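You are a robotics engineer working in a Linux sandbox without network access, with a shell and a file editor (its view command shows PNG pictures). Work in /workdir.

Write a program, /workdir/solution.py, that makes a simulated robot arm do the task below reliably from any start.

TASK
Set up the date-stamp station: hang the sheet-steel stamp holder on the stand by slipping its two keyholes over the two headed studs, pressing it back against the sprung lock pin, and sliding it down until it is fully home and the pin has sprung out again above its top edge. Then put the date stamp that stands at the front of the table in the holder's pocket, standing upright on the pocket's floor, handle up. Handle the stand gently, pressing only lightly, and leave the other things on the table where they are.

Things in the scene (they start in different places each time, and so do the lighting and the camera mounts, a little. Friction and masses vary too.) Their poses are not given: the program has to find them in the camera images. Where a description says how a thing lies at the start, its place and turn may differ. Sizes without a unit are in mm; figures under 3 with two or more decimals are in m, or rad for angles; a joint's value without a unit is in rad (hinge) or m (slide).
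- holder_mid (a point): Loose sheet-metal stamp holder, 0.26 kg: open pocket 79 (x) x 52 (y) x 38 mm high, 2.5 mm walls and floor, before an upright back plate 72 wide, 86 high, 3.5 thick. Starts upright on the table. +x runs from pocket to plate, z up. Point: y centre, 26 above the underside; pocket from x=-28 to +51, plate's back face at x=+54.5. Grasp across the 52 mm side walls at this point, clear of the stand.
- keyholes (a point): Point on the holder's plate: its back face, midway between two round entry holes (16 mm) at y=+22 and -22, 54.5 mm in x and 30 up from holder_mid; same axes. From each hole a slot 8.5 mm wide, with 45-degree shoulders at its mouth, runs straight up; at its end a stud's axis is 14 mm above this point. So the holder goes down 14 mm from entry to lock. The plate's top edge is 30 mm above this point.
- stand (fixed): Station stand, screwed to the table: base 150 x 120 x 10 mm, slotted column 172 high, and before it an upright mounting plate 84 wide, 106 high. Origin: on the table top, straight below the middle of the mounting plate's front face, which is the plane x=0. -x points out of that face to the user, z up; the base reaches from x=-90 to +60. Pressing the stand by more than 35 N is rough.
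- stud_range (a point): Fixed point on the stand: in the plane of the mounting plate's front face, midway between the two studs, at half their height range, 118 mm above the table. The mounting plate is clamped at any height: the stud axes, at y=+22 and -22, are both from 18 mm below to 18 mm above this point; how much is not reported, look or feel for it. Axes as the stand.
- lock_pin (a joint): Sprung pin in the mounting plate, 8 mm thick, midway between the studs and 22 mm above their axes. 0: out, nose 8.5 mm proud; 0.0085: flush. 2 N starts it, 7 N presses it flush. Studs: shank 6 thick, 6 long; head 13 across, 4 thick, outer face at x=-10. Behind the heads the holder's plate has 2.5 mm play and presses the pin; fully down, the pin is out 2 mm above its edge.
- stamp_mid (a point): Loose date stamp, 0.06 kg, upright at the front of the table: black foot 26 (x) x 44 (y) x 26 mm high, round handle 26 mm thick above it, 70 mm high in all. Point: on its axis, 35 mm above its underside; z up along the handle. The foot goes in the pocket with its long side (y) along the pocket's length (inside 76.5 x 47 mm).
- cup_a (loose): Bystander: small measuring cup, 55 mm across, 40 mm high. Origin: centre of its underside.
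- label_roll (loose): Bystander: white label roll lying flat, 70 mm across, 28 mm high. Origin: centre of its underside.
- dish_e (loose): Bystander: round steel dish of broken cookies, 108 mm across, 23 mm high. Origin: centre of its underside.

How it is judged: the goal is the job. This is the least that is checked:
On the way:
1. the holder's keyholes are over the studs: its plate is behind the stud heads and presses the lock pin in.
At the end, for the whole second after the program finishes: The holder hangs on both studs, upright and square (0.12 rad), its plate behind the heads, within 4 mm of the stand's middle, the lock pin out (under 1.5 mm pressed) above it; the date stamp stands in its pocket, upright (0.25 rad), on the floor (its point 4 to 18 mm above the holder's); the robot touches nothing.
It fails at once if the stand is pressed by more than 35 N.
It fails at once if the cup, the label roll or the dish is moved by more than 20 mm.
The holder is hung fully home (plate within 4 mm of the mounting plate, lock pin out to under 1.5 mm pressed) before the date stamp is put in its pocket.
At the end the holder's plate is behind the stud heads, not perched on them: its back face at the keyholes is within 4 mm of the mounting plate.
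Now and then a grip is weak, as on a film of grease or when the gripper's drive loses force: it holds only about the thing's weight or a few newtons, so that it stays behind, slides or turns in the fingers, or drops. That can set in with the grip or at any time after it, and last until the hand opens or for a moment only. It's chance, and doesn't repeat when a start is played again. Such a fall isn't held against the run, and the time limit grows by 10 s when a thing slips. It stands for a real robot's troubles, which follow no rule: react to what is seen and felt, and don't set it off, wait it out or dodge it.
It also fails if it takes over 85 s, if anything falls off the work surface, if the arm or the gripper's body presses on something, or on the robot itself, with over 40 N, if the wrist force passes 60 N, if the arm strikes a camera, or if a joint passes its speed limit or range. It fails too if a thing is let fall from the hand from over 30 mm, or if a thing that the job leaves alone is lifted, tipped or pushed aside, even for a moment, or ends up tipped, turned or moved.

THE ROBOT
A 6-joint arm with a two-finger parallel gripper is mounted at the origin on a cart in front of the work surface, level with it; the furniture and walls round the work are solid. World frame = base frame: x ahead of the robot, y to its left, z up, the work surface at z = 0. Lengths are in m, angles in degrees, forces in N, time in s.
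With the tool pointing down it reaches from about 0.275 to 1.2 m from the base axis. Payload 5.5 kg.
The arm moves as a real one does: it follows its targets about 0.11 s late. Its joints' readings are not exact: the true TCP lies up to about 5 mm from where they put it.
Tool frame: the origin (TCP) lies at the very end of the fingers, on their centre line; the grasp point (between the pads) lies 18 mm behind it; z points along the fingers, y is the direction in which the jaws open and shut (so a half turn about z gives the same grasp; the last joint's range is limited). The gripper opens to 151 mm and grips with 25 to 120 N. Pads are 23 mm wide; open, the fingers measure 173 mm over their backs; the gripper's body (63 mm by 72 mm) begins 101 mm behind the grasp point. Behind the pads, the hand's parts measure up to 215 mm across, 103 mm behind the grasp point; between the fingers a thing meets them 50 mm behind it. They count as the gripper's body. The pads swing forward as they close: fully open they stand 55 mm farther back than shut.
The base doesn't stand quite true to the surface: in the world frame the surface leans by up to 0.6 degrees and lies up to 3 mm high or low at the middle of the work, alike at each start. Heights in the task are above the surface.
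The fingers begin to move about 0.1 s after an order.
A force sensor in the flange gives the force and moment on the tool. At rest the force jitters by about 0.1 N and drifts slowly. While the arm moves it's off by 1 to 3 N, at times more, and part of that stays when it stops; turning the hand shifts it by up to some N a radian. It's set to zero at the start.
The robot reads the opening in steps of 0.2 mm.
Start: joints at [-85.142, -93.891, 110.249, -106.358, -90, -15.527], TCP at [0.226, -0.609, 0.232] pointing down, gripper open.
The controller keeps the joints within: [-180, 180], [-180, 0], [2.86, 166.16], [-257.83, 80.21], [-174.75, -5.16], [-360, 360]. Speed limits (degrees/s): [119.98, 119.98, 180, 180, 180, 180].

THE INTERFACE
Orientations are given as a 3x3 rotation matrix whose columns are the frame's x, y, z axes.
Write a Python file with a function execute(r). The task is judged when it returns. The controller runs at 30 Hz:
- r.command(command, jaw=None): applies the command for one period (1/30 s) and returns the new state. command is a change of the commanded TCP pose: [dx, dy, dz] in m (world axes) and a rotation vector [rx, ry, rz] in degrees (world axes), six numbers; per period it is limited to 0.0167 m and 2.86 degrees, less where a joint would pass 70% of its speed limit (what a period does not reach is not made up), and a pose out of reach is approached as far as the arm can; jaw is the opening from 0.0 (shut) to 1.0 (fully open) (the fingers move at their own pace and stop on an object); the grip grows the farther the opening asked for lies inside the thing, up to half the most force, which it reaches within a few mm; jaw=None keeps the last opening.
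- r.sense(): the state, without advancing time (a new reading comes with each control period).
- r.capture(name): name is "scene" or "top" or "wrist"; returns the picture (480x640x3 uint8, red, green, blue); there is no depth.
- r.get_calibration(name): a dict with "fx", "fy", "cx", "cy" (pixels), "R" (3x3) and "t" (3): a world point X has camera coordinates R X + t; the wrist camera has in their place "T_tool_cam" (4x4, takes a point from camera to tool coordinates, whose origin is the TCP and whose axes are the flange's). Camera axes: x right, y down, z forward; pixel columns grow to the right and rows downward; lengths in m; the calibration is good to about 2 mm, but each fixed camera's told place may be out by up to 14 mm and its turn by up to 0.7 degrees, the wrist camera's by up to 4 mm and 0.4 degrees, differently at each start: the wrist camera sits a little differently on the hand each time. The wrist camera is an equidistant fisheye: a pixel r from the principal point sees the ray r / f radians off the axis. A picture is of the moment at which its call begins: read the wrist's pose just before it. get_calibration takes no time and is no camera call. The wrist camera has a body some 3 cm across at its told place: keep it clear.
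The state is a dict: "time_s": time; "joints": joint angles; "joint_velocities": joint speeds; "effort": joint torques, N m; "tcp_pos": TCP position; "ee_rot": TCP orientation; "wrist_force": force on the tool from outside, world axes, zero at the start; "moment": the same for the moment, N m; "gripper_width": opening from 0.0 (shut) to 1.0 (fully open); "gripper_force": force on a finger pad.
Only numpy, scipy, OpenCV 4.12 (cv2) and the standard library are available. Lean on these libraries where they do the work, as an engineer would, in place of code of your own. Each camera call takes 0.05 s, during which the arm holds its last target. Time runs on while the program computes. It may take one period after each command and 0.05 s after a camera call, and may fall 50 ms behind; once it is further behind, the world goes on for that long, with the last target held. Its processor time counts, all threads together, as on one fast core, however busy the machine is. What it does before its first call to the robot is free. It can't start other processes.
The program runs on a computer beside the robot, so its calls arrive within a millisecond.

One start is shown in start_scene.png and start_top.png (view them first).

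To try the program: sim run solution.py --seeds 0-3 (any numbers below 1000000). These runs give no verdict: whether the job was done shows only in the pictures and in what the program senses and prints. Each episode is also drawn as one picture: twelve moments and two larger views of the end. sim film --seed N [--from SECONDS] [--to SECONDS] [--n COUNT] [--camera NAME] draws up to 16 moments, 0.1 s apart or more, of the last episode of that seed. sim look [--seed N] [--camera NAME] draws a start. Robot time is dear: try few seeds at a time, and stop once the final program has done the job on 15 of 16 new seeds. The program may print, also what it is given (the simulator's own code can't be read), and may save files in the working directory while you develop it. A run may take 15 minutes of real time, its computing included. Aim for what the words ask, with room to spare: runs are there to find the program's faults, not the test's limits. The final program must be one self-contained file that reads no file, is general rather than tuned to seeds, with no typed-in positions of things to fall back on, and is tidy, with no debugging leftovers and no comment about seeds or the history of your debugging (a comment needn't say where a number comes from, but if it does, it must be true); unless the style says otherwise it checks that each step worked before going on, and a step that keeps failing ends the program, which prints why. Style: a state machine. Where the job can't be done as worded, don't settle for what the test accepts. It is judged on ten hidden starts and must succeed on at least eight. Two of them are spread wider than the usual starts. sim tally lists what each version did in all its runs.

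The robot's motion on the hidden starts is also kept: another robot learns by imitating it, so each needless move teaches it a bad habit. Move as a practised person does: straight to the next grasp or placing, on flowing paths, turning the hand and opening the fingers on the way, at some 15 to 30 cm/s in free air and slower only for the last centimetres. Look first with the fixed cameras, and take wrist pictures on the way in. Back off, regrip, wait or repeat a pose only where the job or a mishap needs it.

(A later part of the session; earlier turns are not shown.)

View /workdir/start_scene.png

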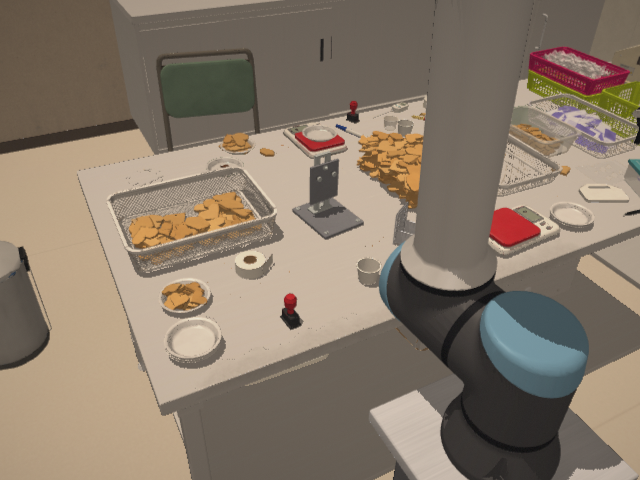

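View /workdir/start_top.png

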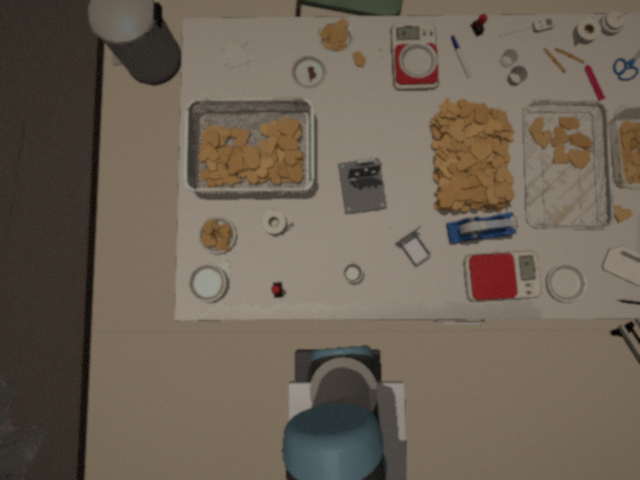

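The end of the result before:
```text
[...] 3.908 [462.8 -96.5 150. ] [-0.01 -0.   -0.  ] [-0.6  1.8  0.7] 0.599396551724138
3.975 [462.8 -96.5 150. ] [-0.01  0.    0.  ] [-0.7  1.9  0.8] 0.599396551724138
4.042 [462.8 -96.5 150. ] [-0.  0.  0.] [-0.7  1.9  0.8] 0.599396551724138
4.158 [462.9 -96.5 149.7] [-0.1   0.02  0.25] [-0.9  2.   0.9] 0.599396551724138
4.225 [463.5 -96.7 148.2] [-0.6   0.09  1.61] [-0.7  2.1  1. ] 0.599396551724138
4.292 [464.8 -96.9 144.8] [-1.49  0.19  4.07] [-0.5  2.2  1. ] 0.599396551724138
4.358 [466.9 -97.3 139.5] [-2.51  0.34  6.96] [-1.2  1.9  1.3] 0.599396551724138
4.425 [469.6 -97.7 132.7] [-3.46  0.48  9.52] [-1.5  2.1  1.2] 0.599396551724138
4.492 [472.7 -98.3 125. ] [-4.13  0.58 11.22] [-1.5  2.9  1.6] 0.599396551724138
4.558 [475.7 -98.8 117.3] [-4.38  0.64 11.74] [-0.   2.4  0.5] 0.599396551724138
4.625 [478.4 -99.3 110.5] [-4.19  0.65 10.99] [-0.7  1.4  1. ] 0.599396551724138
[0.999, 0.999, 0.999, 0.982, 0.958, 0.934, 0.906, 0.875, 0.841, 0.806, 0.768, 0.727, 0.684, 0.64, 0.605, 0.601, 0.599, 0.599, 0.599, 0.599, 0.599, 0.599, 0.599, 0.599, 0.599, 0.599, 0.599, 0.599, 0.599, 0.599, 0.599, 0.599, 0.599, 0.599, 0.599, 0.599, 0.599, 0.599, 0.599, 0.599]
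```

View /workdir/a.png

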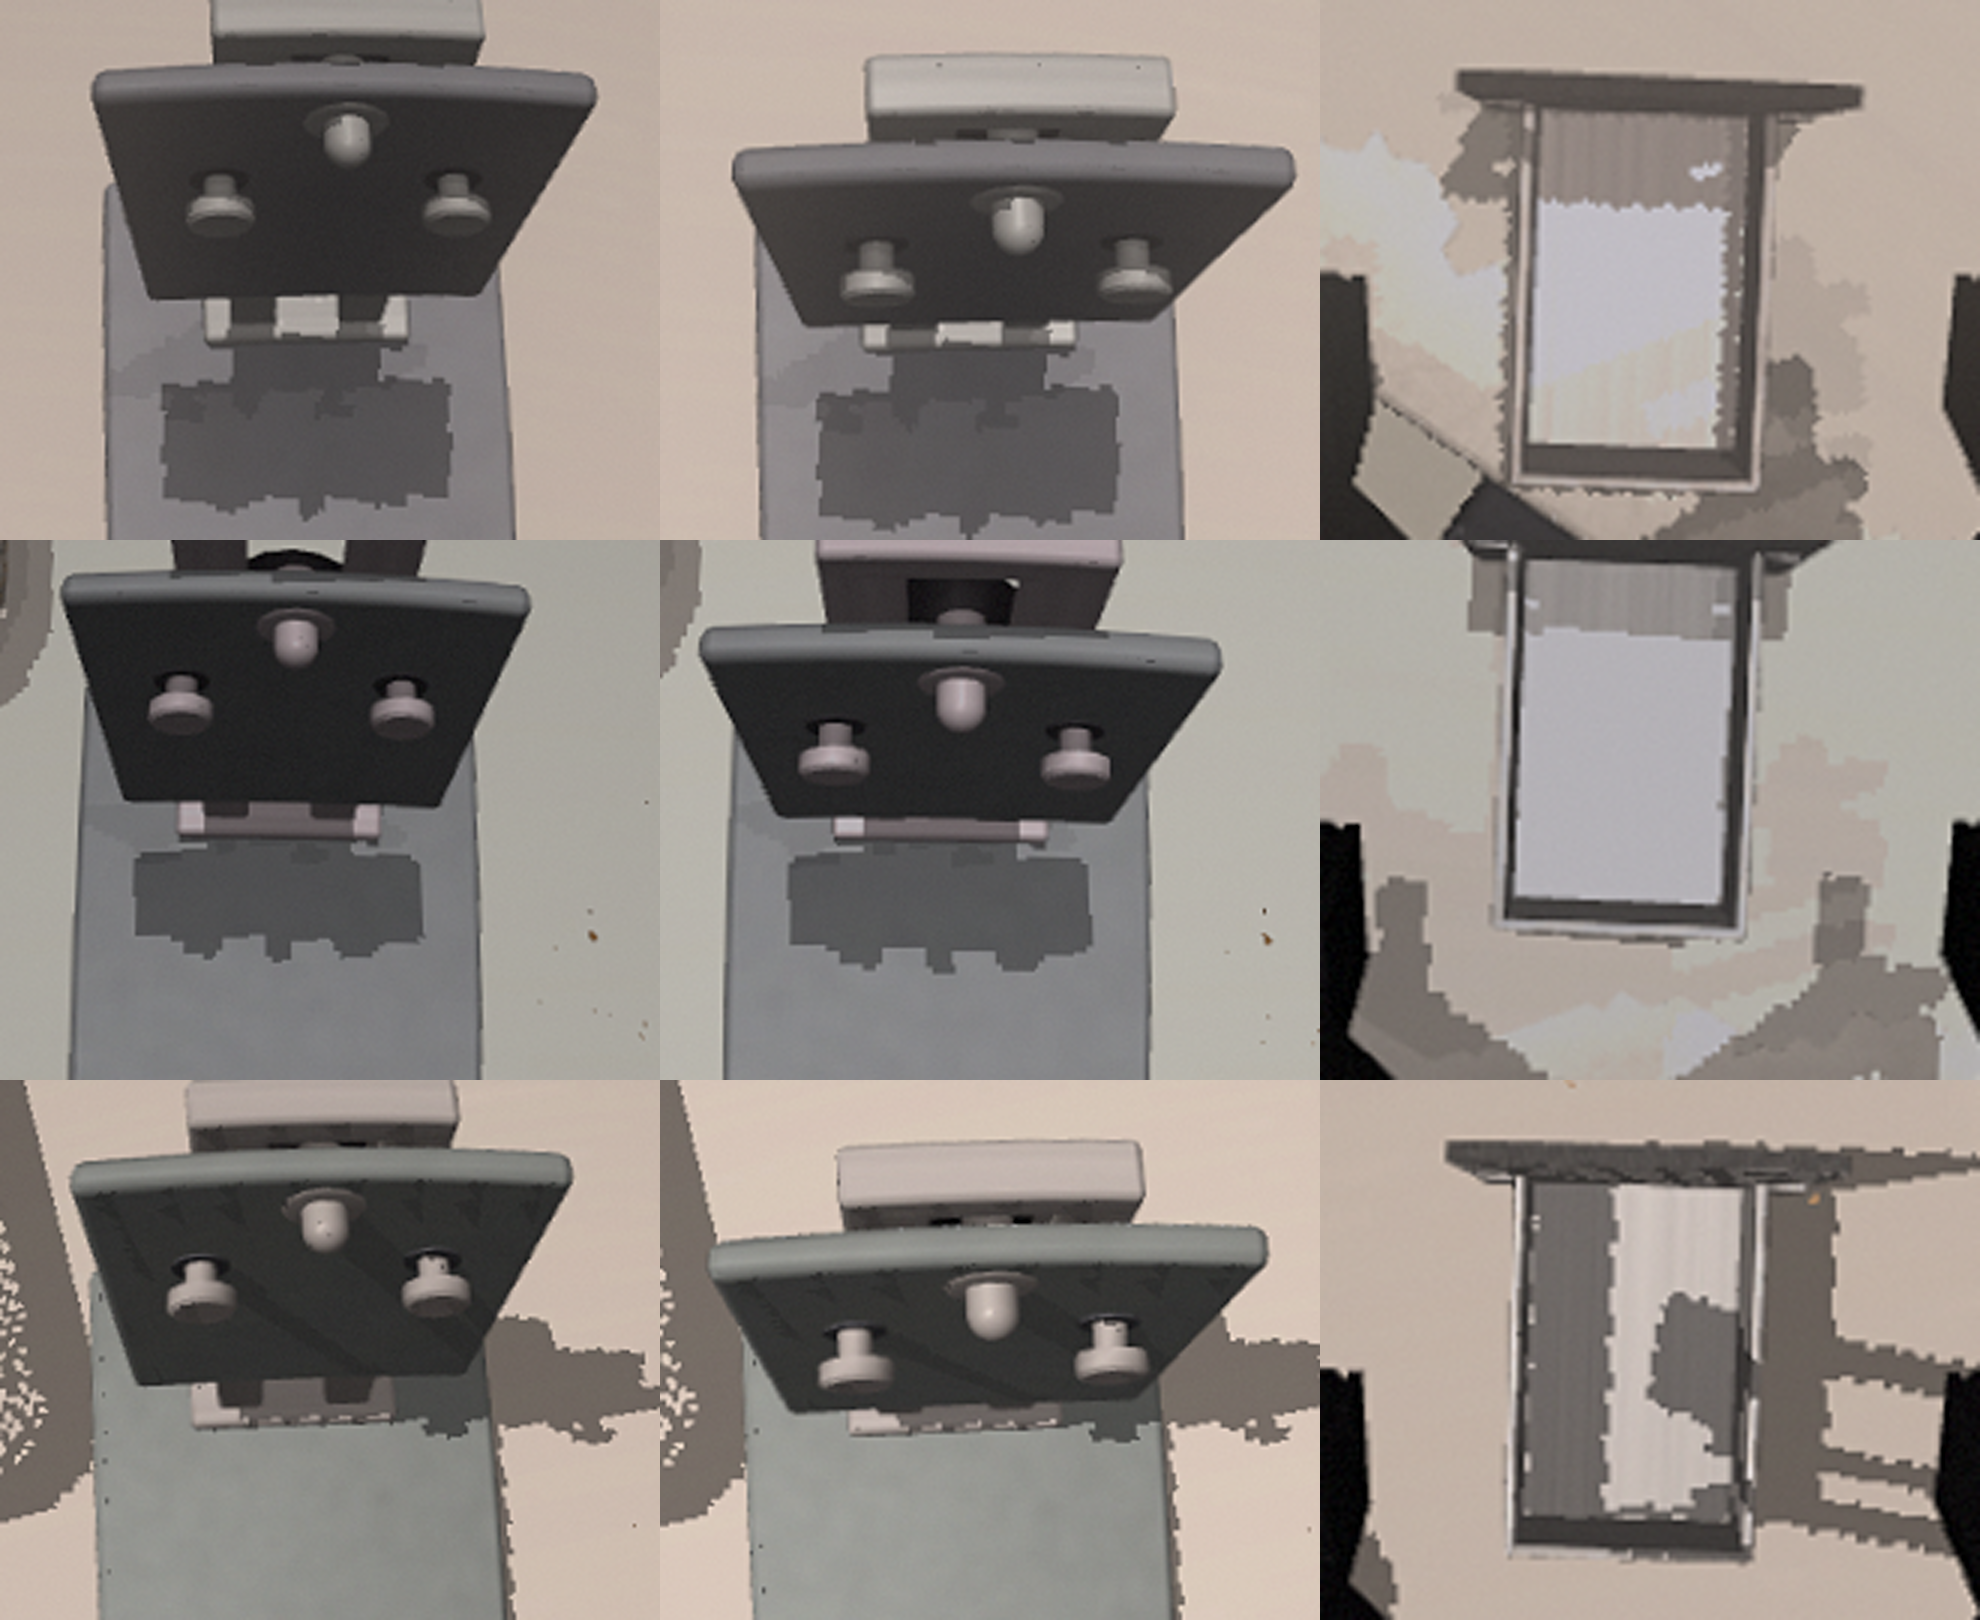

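```bash
cd /workdir; cat > vis.py <<'E'
import numpy as np, cv2
from scipy.optimize import least_squares
from scipy.spatial.transform import Rotation
MM=1e-3
def frame(pos=(0,0,0), yaw=0.0, pitch=0.0, roll=0.0):
    T=np.eye(4); T[:3,:3]=Rotation.from_euler("ZYX",[yaw,pitch,roll]).as_matrix(); T[:3,3]=pos
    return T
def nudge(v):
    T=np.eye(4); T[:3,:3]=cv2.Rodrigues(np.asarray(v[3:6],float))[0]; T[:3,3]=v[:3]
    return T
def apply(T,P): return P@T[:3,:3].T+T[:3,3]
def angles(T): return Rotation.from_matrix(T[:3,:3]).as_euler("ZYX")
def unit(v): return v/(np.linalg.norm(v,axis=-1,keepdims=True)+1e-12)
inv=np.linalg.inv
def tool_pose(s):
    T=np.eye(4);T[:3,:3]=s["ee_rot"];T[:3,3]=s["tcp_pos"];return T

def cast(boxes, eye, points):
    """First hit of the rays from eye through points: ray parameter (1 at the point), box index and face normal."""
    d=points-eye
    d=np.where(abs(d)<1e-9,1e-9,d)[:,None,:]
    a,b=(boxes[:,0]-eye)/d,(boxes[:,1]-eye)/d
    near=np.minimum(a,b); t=near.max(2)
    t[(t>np.maximum(a,b).min(2))|(t<0)]=np.inf
    box=t.argmin(1); rows=np.arange(len(points))
    return t[rows,box],box,-np.eye(3)[near[rows,box].argmax(1)]*np.sign(d[:,0])

class BoxModel:
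    def __init__(self, boxes, dark, step):
        self.boxes=np.array(boxes,float).reshape(-1,3,2).transpose(0,2,1)*MM
        self.dark=np.array(dark,bool)
        P,D=[],[]
        for box in self.boxes:
            for ax in range(3):
                n=int((box[1,ax]-box[0,ax])/step)
                along=np.linspace(*box[:,ax],n+2)[1:-1]
                for i in (0,1):
                    for j in (0,1):
                        p=np.empty((n,3)); p[:,ax]=along; p[:,ax-1]=box[i,ax-1]; p[:,ax-2]=box[j,ax-2]
                        P.append(p); D.append(np.tile(np.eye(3)[ax],(n,1)))
        self.points,self.tangents=np.vstack(P),np.vstack(D)
    def edges(self, eye, up):
        seen=cast(self.boxes,eye,self.points)[0]>0.998
        P=self.points[seen]; N=unit(np.cross(self.tangents[seen],P-eye))
        bright=[]
        for side in (1,-1):
            t,box,normal=cast(self.boxes,eye,P+side*0.7*MM*N)
            bright.append(np.isinf(t)|((normal@up>0.7)&~self.dark[box]))
        sign=bright[0].astype(int)-bright[1]
        return P[sign!=0],(N*sign[:,None])[sign!=0]

def outline(cloud, eye, step):
    """Silhouette samples of a convex point cloud, with outward normals"""
    z=unit(cloud.mean(0)-eye); x=unit(np.cross(z,[0,1,0.01])); y=np.cross(z,x)
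    d=cloud-eye
    hull=cloud[cv2.convexHull((np.c_[d@x,d@y]/(d@z)[:,None]*1000).astype(np.float32),returnPoints=False)[:,0]]
    seg=np.roll(hull,-1,0)-hull
    N=np.cross(seg,unit(hull-eye)); ends=np.cumsum(np.linalg.norm(N,axis=1))
    s=np.arange(step/2,ends[-1],step); i=np.searchsorted(ends,s)
    P=hull[i]+seg[i]*(1-(ends[i]-s)/np.linalg.norm(N[i],axis=1))[:,None]
    N=unit(N[i])
    return P,N*np.sign(np.sum(N*(P-cloud.mean(0)),1))[:,None]
def turned(profile,y,z):
    a=np.linspace(0,2*np.pi,48,endpoint=False)
    return np.vstack([np.c_[np.full(48,x),y+r*np.cos(a),z+r*np.sin(a)] for x,r in profile])*MM

class View:
    def __init__(self,image,state,cal):
        self.image=image; self.cal=cal
        self.tool=tool_pose(state); self.pose=self.tool@cal["T_tool_cam"]
        self.gray=cv2.GaussianBlur(cv2.cvtColor(image.astype(np.float32),cv2.COLOR_RGB2GRAY),(0,0),0.6)
        w=state["gripper_width"]*75.5
        self.fingers=np.array([[[-13,w-1,-60],[13,w+16,0]],[[-13,-w-16,-60],[13,-w+1,0]],
                               [[-22,w+4,-130],[22,110,-35]],[[-22,-110,-130],[22,-w-4,-35]],[[-30,-110,-200],[20,110,-72]]])*MM
    def project(self,P):
        rho=np.hypot(P[:,0],P[:,1])+1e-12
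        return P[:,:2]*(np.arctan2(rho,P[:,2])/rho)[:,None]*[self.cal["fx"],self.cal["fy"]]+[self.cal["cx"],self.cal["cy"]]
    def ray(self,px):
        v=(np.asarray(px)-[self.cal["cx"],self.cal["cy"]])/[self.cal["fx"],self.cal["fy"]]
        a=np.linalg.norm(v)
        return self.pose[:3,:3]@np.r_[unit(v)*np.sin(a),np.cos(a)]
    def on_plane(self,px,z):
        d=self.ray(px); return self.pose[:3,3]+d*(z-self.pose[2,3])/d[2]
    def edges(self,model,T,fix=np.eye(4)):
        M=fix@inv(self.pose)@T
        P,N=model.edges(inv(M)[:3,3],T[2,:3])
        px=self.project(apply(M,P)); n=unit(self.project(apply(M,P+0.2*MM*N))-px)
        ok=(px>6).all(1)&(px<[633,473]).all(1)
        Tc=self.cal["T_tool_cam"]
        ok&=cast(self.fingers,Tc[:3,3],apply(Tc@M,P))[0]>1
        return P[ok],px[ok],n[ok]
    def sample(self,img,xy):
        xy=xy.astype(np.float32)
        return cv2.remap(img,xy[...,0],xy[...,1],cv2.INTER_LINEAR,borderMode=cv2.BORDER_REPLICATE)
    def match(self,px,n,reach):
        s=np.arange(-reach-1,reach+1.01,0.5)
        line=px[:,None]+s[None,:,None]*n[:,None]; t=(n[:,::-1]*[1,-1])[:,None]
        prof=sum(self.sample(self.gray,line+k*t) for k in (-.8,0,.8))/3
        g=prof[:,2:]-prof[:,:-2]; s=s[1:-1]
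        a,b,c=g[:,:-2],g[:,1:-1],g[:,2:]
        merit=np.where((b>=a)&(b>c)&(b>3),np.sqrt(abs(b))*np.exp(-.5*(s[1:-1]/reach*1.5)**2),0)
        i=merit.argmax(1); k=np.arange(len(px)); a,b,c=a[k,i],b[k,i],c[k,i]
        off=s[i+1]+0.25*(a-c)/np.minimum(a-2*b+c,-1e-6)
        return px+off[:,None]*n, merit[k,i]>0
    def search(self,model,poses,reach):
        L=np.log(cv2.GaussianBlur(self.gray,(0,0),0.9)+10)
        G=np.dstack([cv2.Sobel(L,-1,1,0),cv2.Sobel(L,-1,0,1)])/8
        G/=np.sqrt((G**2).sum(2,keepdims=True)+0.03**2)
        G=np.pad(G,((reach,reach),(reach,reach),(0,0)))
        W=np.lib.stride_tricks.sliding_window_view(G,(2*reach+1,2*reach+1),(0,1))
        best=(-1,None)
        for T in poses:
            P,px,n=self.edges(model,T)
            if len(P)<20: continue
            ij=np.rint(px).astype(int)
            S=np.tensordot(n.astype(np.float32),W[ij[:,1],ij[:,0]],2)/(len(P)+10)
            if S.max()>best[0]:
                c=apply(T,P.mean(0)); u=self.project(apply(inv(self.pose),c[None]))[0]
                dv,du=np.unravel_index(S.argmax(),S.shape)
                best=(S.max(),frame(self.on_plane(u+[du-reach,dv-reach],c[2])-c)@T)
        return best

def fit(model,views,T0,slack,reaches=(4,2.5,1.5),turn=0.005):
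    sigma=np.r_[slack,[turn]*3]; x=np.zeros(9)
    def split(x):
        v=x*sigma
        return T0@nudge(v[:6]),nudge(np.r_[0,0,0,v[6:]])
    for reach in reaches:
        T,fix=split(x); data=[]; total=0
        for v in views:
            P,px,n=v.edges(model,T,fix)
            if len(P)==0: continue
            hit,ok=v.match(px,n,reach); total+=len(P)
            data.append((v,inv(v.pose),P[ok],hit[ok],n[ok]))
        def errors(x):
            T,fix=split(x)
            return np.concatenate([np.sum((v.project(apply(fix@C@T,P))-hit)*n,1) for v,C,P,hit,n in data])
        def res(x):
            e=errors(x); c=reach/4
            return np.r_[np.sign(e)*c*np.sqrt(np.log1p((e/c)**2))/0.7,x]
        x=least_squares(res,x,method="lm",max_nfev=60,xtol=1e-3,ftol=1e-4).x
    e=errors(x)
    return (*split(x),np.sum(abs(e)<0.8)/total,np.median(abs(e)))

HOLDER=BoxModel([(51,54.5,-36,36,-26,60),(-28,51,-26,26,-26,-23.5),(-28,51,23.5,26,-26,12),(-28,51,-26,-23.5,-26,12),(-28,-25.5,-26,26,-26,12)],[1,0,0,0,0],3*MM)
BASE=BoxModel([(-90,60,-60,60,0,10)],[1],4*MM)
class Studs:
    head=[(-10,5.6),(-9,6.5),(-6.3,6.5)]
    top,bot,th=32,-74,6
    def edges(self,eye,up):
        out=[]
        for y in (-22,22):
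            P,N=outline(turned(self.head,y,0),eye,0.9*MM)
            keep=(abs(P[:,1]-y*MM)>3.5*MM)|(P[:,0]<-8*MM)
            out.append((P[keep],-N[keep]))
        P,N=outline(turned([(0,4)]+[(-4.5-4*np.sin(a),4*np.cos(a)) for a in np.linspace(0,1.5,6)],0,22),eye,0.9*MM)
        keep=P[:,0]<-2*MM; out.append((P[keep],-N[keep]))
        if self.plate:
            P,N=outline(np.array([(x,y,z) for x in (0,self.th) for y in (-42,42) for z in (self.bot,self.top)])*MM,eye,3*MM)
            out.append((P,N))
        return np.vstack([o[0] for o in out]),np.vstack([o[1] for o in out])
    plate=True
def draw(v,model,T,fix=np.eye(4),k=4,size=(640,560)):
    P,px,n=v.edges(model,T,fix)
    im=cv2.resize(v.image[...,::-1],None,fx=k,fy=k,interpolation=cv2.INTER_CUBIC)
    if len(P)==0: return np.zeros((size[1],size[0],3),np.uint8)
    for p,m in zip(px,n):
        q=(p+.5)*k-.5
        cv2.circle(im,tuple(np.rint(q*16).astype(int)),20,(0,255,0),-1,cv2.LINE_AA,4)
    c=((px.min(0)+px.max(0))/2*k)
    return cv2.getRectSubPix(im,size,tuple(c))
def show(T): return np.r_[T[:3,3]*1e3,np.degrees(angles(T))].round(2)
E
cat > t1.py <<'E'
from vis import *
import pickle,glob,time
np.set_printoptions(suppress=True,linewidth=160)
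A=[];B=[]
for f in sorted(glob.glob('d/ex*')):
    D=pickle.load(open(f,'rb')); V=[View(im,s,D['wrist_c']) for t,s,im in D['fr']]
    st,ho,sp=D['det']; print(f)
    for i in range(4):
        t=time.time()
        sc,T=V[i].search(HOLDER,[frame((ho[1],ho[2],.026),ho[3]+a) for a in np.radians([-8,-4,0,4,8])],35);t1=time.time()
        T2,fix,q,e=fit(HOLDER,[V[i]],T,[.01,.01,.005,.01,.01,.1])
        print(i,round(sc,2),show(T),show(T2),q.round(2),e.round(2),round(t1-t,3),round(time.time()-t1,3))
    T,fix,q,e=fit(HOLDER,V[1:4],T2,[.01,.01,.005,.01,.01,.1]);print(show(T),show(fix),q,e)
    A.append(np.hstack([draw(V[i],HOLDER,T,fix) for i in (1,2,3)]))
    for i in range(3,8):
        sc,T=V[i].search(BASE,[frame((st[1],st[2],0),st[3]+a) for a in np.radians([-6,-3,0,3,6])],35)
        T2,fix,q,e=fit(BASE,[V[i]],T,[.01,.01,.005,.01,.01,.1])
        print(i,round(sc,2),show(T),show(T2),q.round(2),e.round(2))
    S=Studs()
    sc,T=V[6].search(S,[T2@frame((0,0,h)) for h in np.arange(.094,.143,.003)],6); print(sc,show(T))
    T,fix,q,e=fit(S,V[5:9],T,[.01,.01,.01,.01,.01,.1]);print(show(T),show(fix),q,e)
    S.plate=False
    T,fix,q,e=fit(S,V[5:9],T,[.01,.01,.01,.01,.01,.1]);print(show(T),show(fix),q,e)
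    S.plate=True
    B.append(np.hstack([draw(V[i],S,T,fix,k=5,size=(1000,560)) for i in (6,7)]))
cv2.imwrite('a.png',np.vstack(A));cv2.imwrite('b.png',np.vstack(B))
E
OMP_NUM_THREADS=1 python3 t1.py
```

View /workdir/a.png

View /workdir/b.png

```text
d/ex_385_224.pkl
0 0.87 [366.49 216.92  26.    31.     0.     0.  ] [368.58 216.87  25.15  33.22   0.3    0.41] 0.88 0.3 0.316 0.068
1 0.85 [370.1  215.96  26.    31.     0.     0.  ] [371.54 214.69  29.16  33.03   0.53   0.16] 0.94 0.17 0.1 0.051
2 0.68 [372.32 214.97  26.    31.     0.     0.  ] [372.36 214.49  30.07  32.85   0.33  -0.13] 0.98 0.21 0.046 0.05
3 0.59 [371.07 215.23  26.    31.     0.     0.  ] [372.13 214.5   31.17  32.74   0.22   0.18] 0.89 0.24 0.035 0.047
[371.53 215.68  30.27  32.56   0.31   0.46] [ 0.    0.    0.   -0.31  0.21 -0.11] 0.9374068554396423 0.18977549528241608
3 0.85 [689.54 -44.     0.     6.     0.     0.  ] [689.1  -42.83   0.54   7.6   -0.09  -0.03] 0.99 0.13
4 0.65 [685.48 -41.59   0.     9.     0.     0.  ] [682.93 -42.3    3.46   7.82  -0.39   0.53] 0.74 0.2
5 0.6 [682.36 -38.96  -0.     9.     0.     0.  ] [681.66 -40.21   3.68   7.64   0.04   0.15] 0.69 0.24
6 0.58 [682.15 -38.41  -0.     9.     0.     0.  ] [681.94 -39.76   3.34   7.68  -0.09   0.06] 0.66 0.24
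7 0.75 [682.04 -39.     0.     9.     0.     0.  ] [682.71 -38.94   2.21   7.76   0.23  -0.35] 0.68 0.26
0.71713525 [685.2  -38.49 135.21   7.76   0.23  -0.35]
[683.49 -37.64 133.78   8.17  -0.03  -0.28] [ 0.    0.    0.   -0.05  0.32  0.43] 0.567651632970451 0.39172695040050354
[683.2  -37.61 136.45   7.85   0.78  -0.38] [0.   0.   0.   0.18 0.19 0.16] 0.6996904024767802 0.30637615268647606
d/ex_417_180.pkl
0 0.89 [417.15 185.84  26.     1.     0.     0.  ] [418.8  182.37  30.15   2.75   0.6    0.14] 1.0 0.13 0.058 0.038
1 0.85 [420.89 181.84  26.     5.     0.     0.  ] [420.33 182.13  31.56   2.48   0.38  -0.22] 0.98 0.14 0.042 0.038
2 0.72 [421.04 183.16  26.     1.     0.     0.  ] [421.34 182.63  31.5    2.47   0.39  -0.19] 0.98 0.18 0.031 0.039
3 0.7 [421.25 183.58  26.     1.     0.     0.  ] [421.15 182.42  32.07   2.58   0.29  -0.09] 0.95 0.16 0.031 0.04
[420.05 183.8   31.57   2.24   0.57  -0.06] [ 0.    0.    0.   -0.27  0.29  0.08] 0.9660194174757282 0.16111074342989654
3 0.76 [606.47   9.96   0.    -3.     0.     0.  ] [605.76  11.19   2.6   -3.66   0.05   0.11] 0.82 0.15
4 0.74 [605.75  12.37  -0.    -3.     0.     0.  ] [604.51  13.65   4.27  -3.75   0.37  -0.56] 0.82 0.21
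5 0.7 [604.62  12.38  -0.    -3.     0.     0.  ] [603.5   12.52   4.79  -3.8    0.17  -0.12] 0.74 0.22
6 0.64 [602.5  12.5   0.   -3.    0.    0. ] [602.4   12.49   4.73  -3.76  -0.1    0.02] 0.79 0.25
7 0.69 [603.37  12.45   0.    -3.     0.     0.  ] [603.02  12.48   4.71  -3.7   -0.06   0.07] 0.89 0.14
0.74167055 [604.35  13.49 125.71  -3.7   -0.06   0.07]
[604.68  13.55 123.35  -3.56  -0.45  -0.16] [0.   0.   0.   0.04 0.11 0.11] 0.721259842519685 0.3933895162892497
[604.78  13.55 124.96  -3.61   1.18  -0.14] [ 0.    0.    0.    0.08  0.09 -0.11] 0.9003215434083601 0.2449042606604488
d/ex_482_-99.pkl
0 0.88 [467.51 -95.79  26.   -10.     0.     0.  ] [468.55 -93.58  24.86 -12.06   0.12  -0.24] 0.91 0.07 0.043 0.035
1 0.88 [467.31 -97.    26.   -10.     0.     0.  ] [468.39 -95.86  27.63 -11.93   0.25  -0.43] 0.97 0.17 0.036 0.034
2 0.71 [467.7  -96.42  26.   -14.     0.     0.  ] [468.23 -96.56  28.71 -12.33   0.26  -0.5 ] 0.89 0.2 0.031 0.04
3 0.67 [467.62 -95.74  26.   -14.     0.     0.  ] [468.33 -96.61  32.3  -12.14   0.32  -0.09] 0.75 0.32 0.033 0.051
[469.77 -96.43  29.84 -12.06  -0.01  -0.14] [ 0.    0.    0.    0.06  0.15 -0.32] 0.8900343642611683 0.25382796174779854
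3 0.57 [668.39 -10.23   0.   -12.     0.     0.  ] [669.29  -8.53  -2.36 -12.18  -0.26  -0.43] 0.74 0.11
4 0.53 [668.77 -10.56  -0.   -12.     0.     0.  ] [669.41 -10.14   0.67 -12.1    0.37   0.25] 0.6 0.16
5 0.53 [668.96  -9.75  -0.   -12.     0.     0.  ] [668.2   -9.44   6.98 -12.1   -0.08  -0.09] 0.57 0.27
6 0.52 [668.8   -9.27   0.   -12.     0.     0.  ] [668.8   -9.24   5.39 -12.2    0.19  -0.11] 0.64 0.25
7 0.58 [667.82  -8.79   0.   -12.     0.     0.  ] [669.2   -9.6    5.74 -12.43  -0.04  -0.03] 0.41 0.3
0.6795477 [670.31  -7.42 135.74 -12.43  -0.04  -0.03]
[669.73  -6.66 132.23 -11.94   0.2   -0.43] [0.   0.   0.   0.2  0.23 0.53] 0.6090342679127726 0.47716500993216177
[669.    -6.3  135.52 -12.03   1.36  -0.67] [0.   0.   0.   0.28 0.23 0.24] 0.8148148148148148 0.26706382182680816
```

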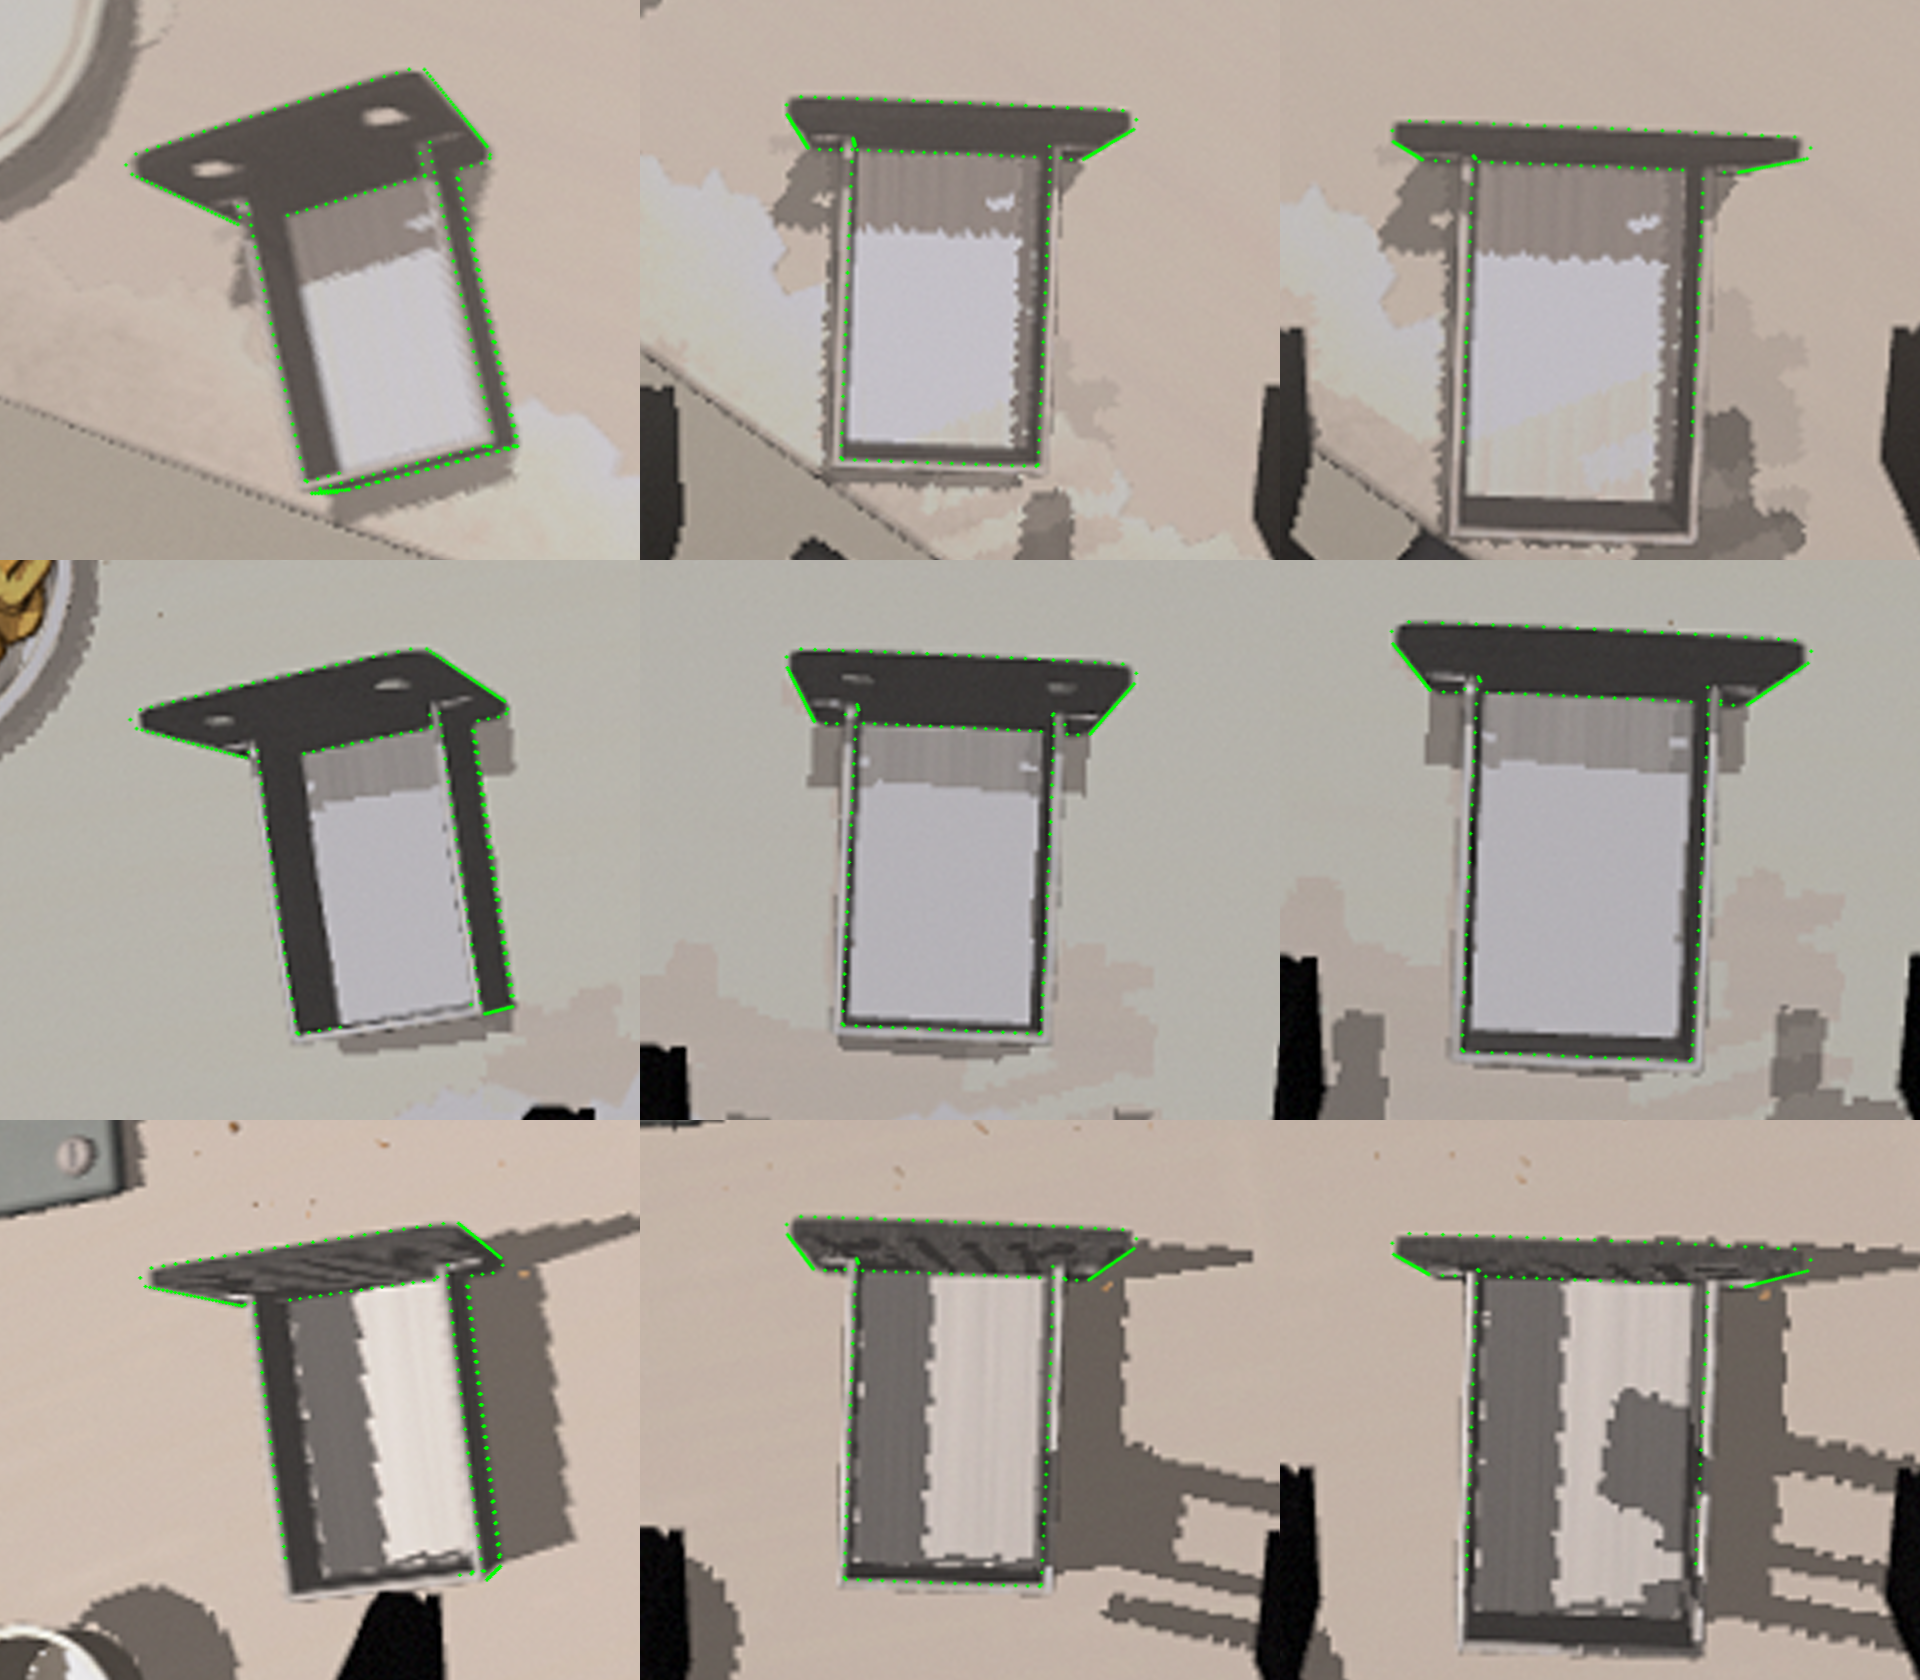

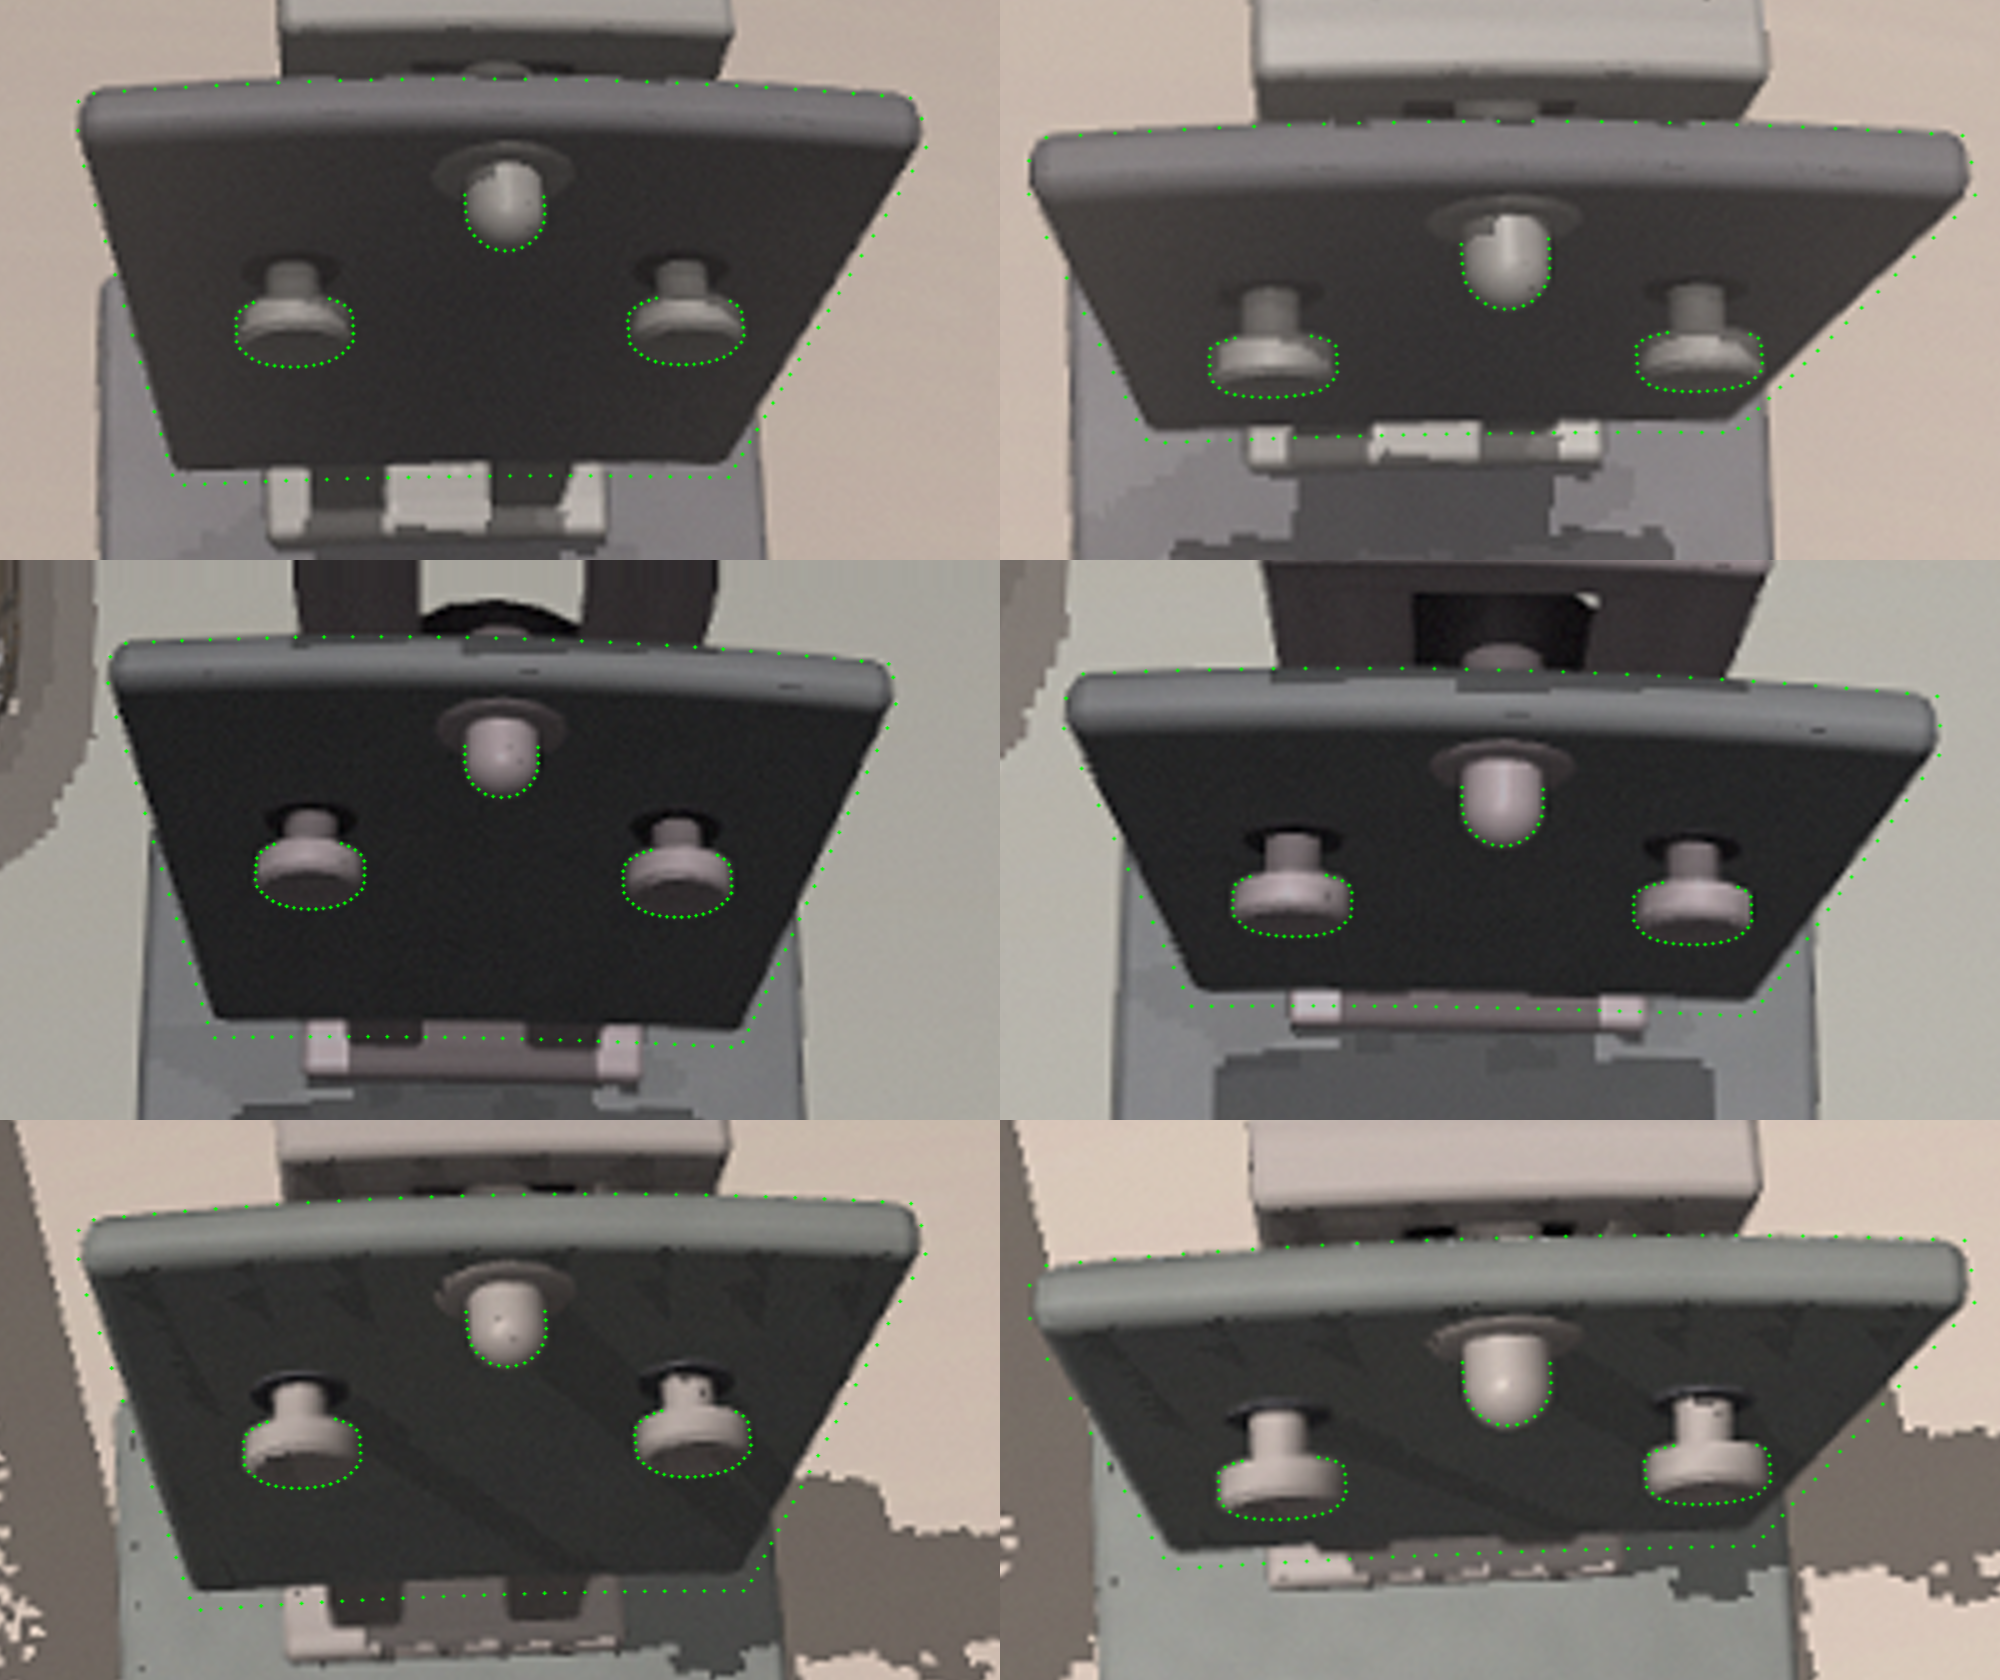

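```bash
cd /workdir; python3 - <<'E'
s=open('vis.py').read()
a=s.index('HOLDER=');b=s.index('def draw')
s=s[:a]+'''HOLDER=BoxModel([(51,54.5,-36,36,-26,60),(-28,51,-26,26,-26,-23.5),(-25.5,51,23.5,26,-23.5,12),(-25.5,51,-26,-23.5,-23.5,12),(-28,-25.5,-26,26,-23.5,12)],[1,0,0,0,0],3*MM)
BASE=BoxModel([(-90,60,-60,60,0,10)],[1],4*MM)
def rounded(box,r):
    ball=unit(np.mgrid[-2:3,-2:3,-2:3].reshape(3,-1).T*1.0); ball=ball[abs(ball).sum(1)>0]
    lo,hi=np.array(box[::2])+r,np.array(box[1::2])-r
    return np.vstack([np.where(s,hi,lo)+r*ball[((ball>=0)==s).all(1)|((ball>0)==s).all(1)] for s in np.ndindex(2,2,2)])*MM
class Studs:
    def __init__(self,top=36,th=6,r=2,face=5.6,ch=1,back=6.3,nose=8.5,R=6.5):
        self.heads=[turned([(-10,face),(-10+ch,R),(-back,R)],y,0) for y in (-22,22)]
        self.pin=turned([(0,4)]+[(4-nose-4*np.sin(a),4*np.cos(a)) for a in np.linspace(0,1.5,6)],0,22)
        self.plate=rounded((0,th,-42,42,top-106,top),r)
    def edges(self,eye,up):
        out=[]
        for h in self.heads:
            P,N=outline(h,eye,0.9*MM)
            keep=(abs(abs(P[:,1])-22*MM)>3.5*MM)|(P[:,0]<-8*MM)
            out.append((P[keep],-N[keep]))
        P,N=outline(self.pin,eye,0.9*MM)
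        keep=P[:,0]<-2*MM; out.append((P[keep],-N[keep]))
        P,N=outline(self.plate,eye,2*MM)
        keep=(P[:,2]<20*MM)|(abs(P[:,1])>26*MM); out.append((P[keep],N[keep]))
        return np.vstack([o[0] for o in out]),np.vstack([o[1] for o in out])
'''+s[b:]
s=s.replace('''        P=self.points[seen]; N=unit(np.cross(self.tangents[seen],P-eye))
''','''        P=self.points[seen]; N=np.cross(self.tangents[seen],unit(P-eye))
        spread=np.linalg.norm(N,axis=1)>np.arange(len(P))*0.618%1
        P,N=P[spread],unit(N[spread])
''')
s=s.replace("return (*split(x),np.sum(abs(e)<0.8)/total,np.median(abs(e)))","return (*split(x),np.sum(abs(e)<0.8)/total,1-np.sum(np.exp(-(e/.6)**2))/total)")
open('vis.py','w').write(s)
E
cat > t2.py <<'E'
from vis import *
import pickle,glob,time
np.set_printoptions(suppress=True,linewidth=160)
DS=[]
for f,T in zip(sorted(glob.glob('d/ex*')),[frame((.6832,-.0376,.136),np.radians(7.85)),frame((.6047,.0135,.125),np.radians(-3.6)),frame((.669,-.0063,.1355),np.radians(-12))]):
    D=pickle.load(open(f,'rb')); V=[View(im,s,D['wrist_c']) for t,s,im in D['fr']]
    DS.append((V,T))
def cost(p,pr=False):
    S=Studs(**p);c=0
    for V,T in DS:
        T,fix,q,e=fit(S,V[5:9],T,[.01,.01,.01,.01,.01,.1]);c+=e
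        if pr:
            print(show(T),show(fix),q,e)
            for i in range(5,9): print('   ',show(fit(S,[V[i]],T,[.01,.01,.01,.01,.01,.1])[0]))
    return c
p=dict(top=35,th=6,r=2,face=5.6,ch=1,back=6.3,nose=8.5,R=6.5);st=dict(top=1,th=1,r=.5,face=.3,ch=.4,back=.3,nose=.2,R=.1)
c=cost(p)
for it in range(3):
    for k in p:
        for sg in (1,-1):
            while True:
                q=dict(p);q[k]+=sg*st[k]/(1+it//2);d=cost(q)
                if d<c-1e-3:p,c=q,d
                else:break
    print(p,c)
cost(p,True)
for V,_ in DS:
    T=fit(HOLDER,V[2:3],V[2].search(HOLDER,[frame(V[2].on_plane((330,240),.026),angles(V[2].tool)[0])],35)[1],[.01,.01,.005,.01,.01,.1])[0]
    for vs in ([1],[2],[3],[2,3],[1,2,3]):
        T2,fix,q,e=fit(HOLDER,[V[i] for i in vs],T,[.01,.01,.01,.01,.01,.1]);print(vs,show(T2),show(fix),q,e)
E
time OMP_NUM_THREADS=1 python3 t2.py
```

```text
{'top': 35, 'th': 6, 'r': 2.5, 'face': 5.6, 'ch': 1.4, 'back': 6.3, 'nose': 7.1000000000000005, 'R': 6.300000000000001} 0.6137898571437518
{'top': 35, 'th': 6, 'r': 2.5, 'face': 5.6, 'ch': 1.4, 'back': 6.3, 'nose': 7.1000000000000005, 'R': 6.300000000000001} 0.6137898571437518
{'top': 35, 'th': 6, 'r': 2.75, 'face': 5.6, 'ch': 1.4, 'back': 6.3, 'nose': 7.1000000000000005, 'R': 6.300000000000001} 0.6087944107911386
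[683.25 -37.46 136.87   7.92   0.54  -0.16] [0.   0.   0.   0.17 0.23 0.11] 0.9027181688125894 0.21741956215333358
    [683.85 -38.56 137.09   7.86   0.62  -0.3 ]
    [683.39 -38.32 137.37   7.78   0.44  -0.31]
    [683.36 -38.16 137.42   7.69   0.33  -0.39]
    [683.83 -38.68 137.22   7.85   0.5   -0.34]
[604.79  13.58 125.14  -3.7    0.58  -0.17] [ 0.    0.    0.    0.01  0.13 -0.14] 0.978448275862069 0.15210150915388831
    [604.39  13.14 125.17  -3.67   0.83  -0.25]
    [604.37  13.18 124.77  -3.68   0.63  -0.25]
    [604.23  13.26 125.39  -3.7    0.62  -0.29]
    [604.39  13.03 124.91  -3.75   0.75  -0.25]
[669.15  -6.17 135.   -12.     0.63  -0.38] [0.   0.   0.   0.26 0.27 0.26] 0.8898426323319027 0.2392733394839167
    [669.74  -7.86 135.34 -12.13   0.55  -0.57]
    [669.45  -7.52 135.39 -12.21   0.45  -0.57]
    [669.38  -7.15 135.57 -12.32   0.37  -0.64]
    [669.77  -7.99 135.36 -12.24   0.48  -0.63]
[1] [371.72 213.75  29.39  33.03   0.56   0.16] [ 0.    0.    0.   -0.01 -0.13 -0.11] 0.9553264604810997 0.1494083619850628
[2] [371.98 214.28  30.02  32.76   0.33  -0.71] [ 0.    0.    0.    0.    0.06 -0.02] 0.984375 0.17572591877465638
[3] [371.49 214.59  32.63  32.86   0.29  -0.76] [ 0.    0.    0.    0.    0.07 -0.01] 0.9629629629629629 0.15207664405728072
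[2, 3] [370.53 215.5   30.8   32.91   0.35  -0.57] [0.   0.   0.   0.15 0.33 0.06] 0.9755351681957186 0.17648827205029183
[1, 2, 3] [371.99 215.89  30.92  32.56   0.15  -0.11] [ 0.    0.    0.   -0.3   0.24 -0.2 ] 0.9594155844155844 0.235064276200465
[1] [419.61 181.62  33.04   2.43   0.36  -0.38] [ 0.    0.    0.   -0.    0.02 -0.02] 0.972 0.17662985104968154
[2] [420.83 182.48  31.85   2.49   0.38  -0.45] [ 0.    0.    0.    0.    0.03 -0.02] 0.9846153846153847 0.15423816518372058
[3] [420.68 182.25  32.66   2.65   0.29  -0.34] [ 0.  0.  0. -0.  0.  0.] 0.9792746113989638 0.1858205791719223
[2, 3] [420.6  182.35  32.27   2.57   0.37  -0.42] [ 0.    0.    0.   -0.    0.02  0.01] 0.979381443298969 0.17449506621710031
[1, 2, 3] [419.7  183.94  31.81   2.26   0.58  -0.12] [ 0.    0.    0.   -0.27  0.31  0.14] 0.9837133550488599 0.18464605927488043
[1] [467.62 -96.82  29.3  -11.88   0.36  -0.65] [ 0.    0.    0.   -0.   -0.02 -0.03] 0.9813953488372092 0.1477175068678762
[2] [467.74 -96.98  29.23 -11.96   0.3   -1.06] [ 0.    0.    0.    0.    0.08 -0.02] 0.953125 0.21675060667054602
[3] [467.82 -96.69  32.89 -11.73   0.41  -0.93] [ 0.    0.    0.    0.    0.04 -0.05] 0.8920863309352518 0.23805634206425497
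[2, 3] [468.65 -94.88  30.29 -11.71   0.25  -0.77] [ 0.    0.    0.    0.19  0.41 -0.1 ] 0.918429003021148 0.26678066274522827
[1, 2, 3] [470.06 -95.87  31.19 -11.83  -0.07  -0.58] [ 0.    0.    0.    0.06  0.28 -0.37] 0.9247706422018349 0.24434242860337052

real	0m20.371s
user	0m18.908s
sys	0m1.291s
```

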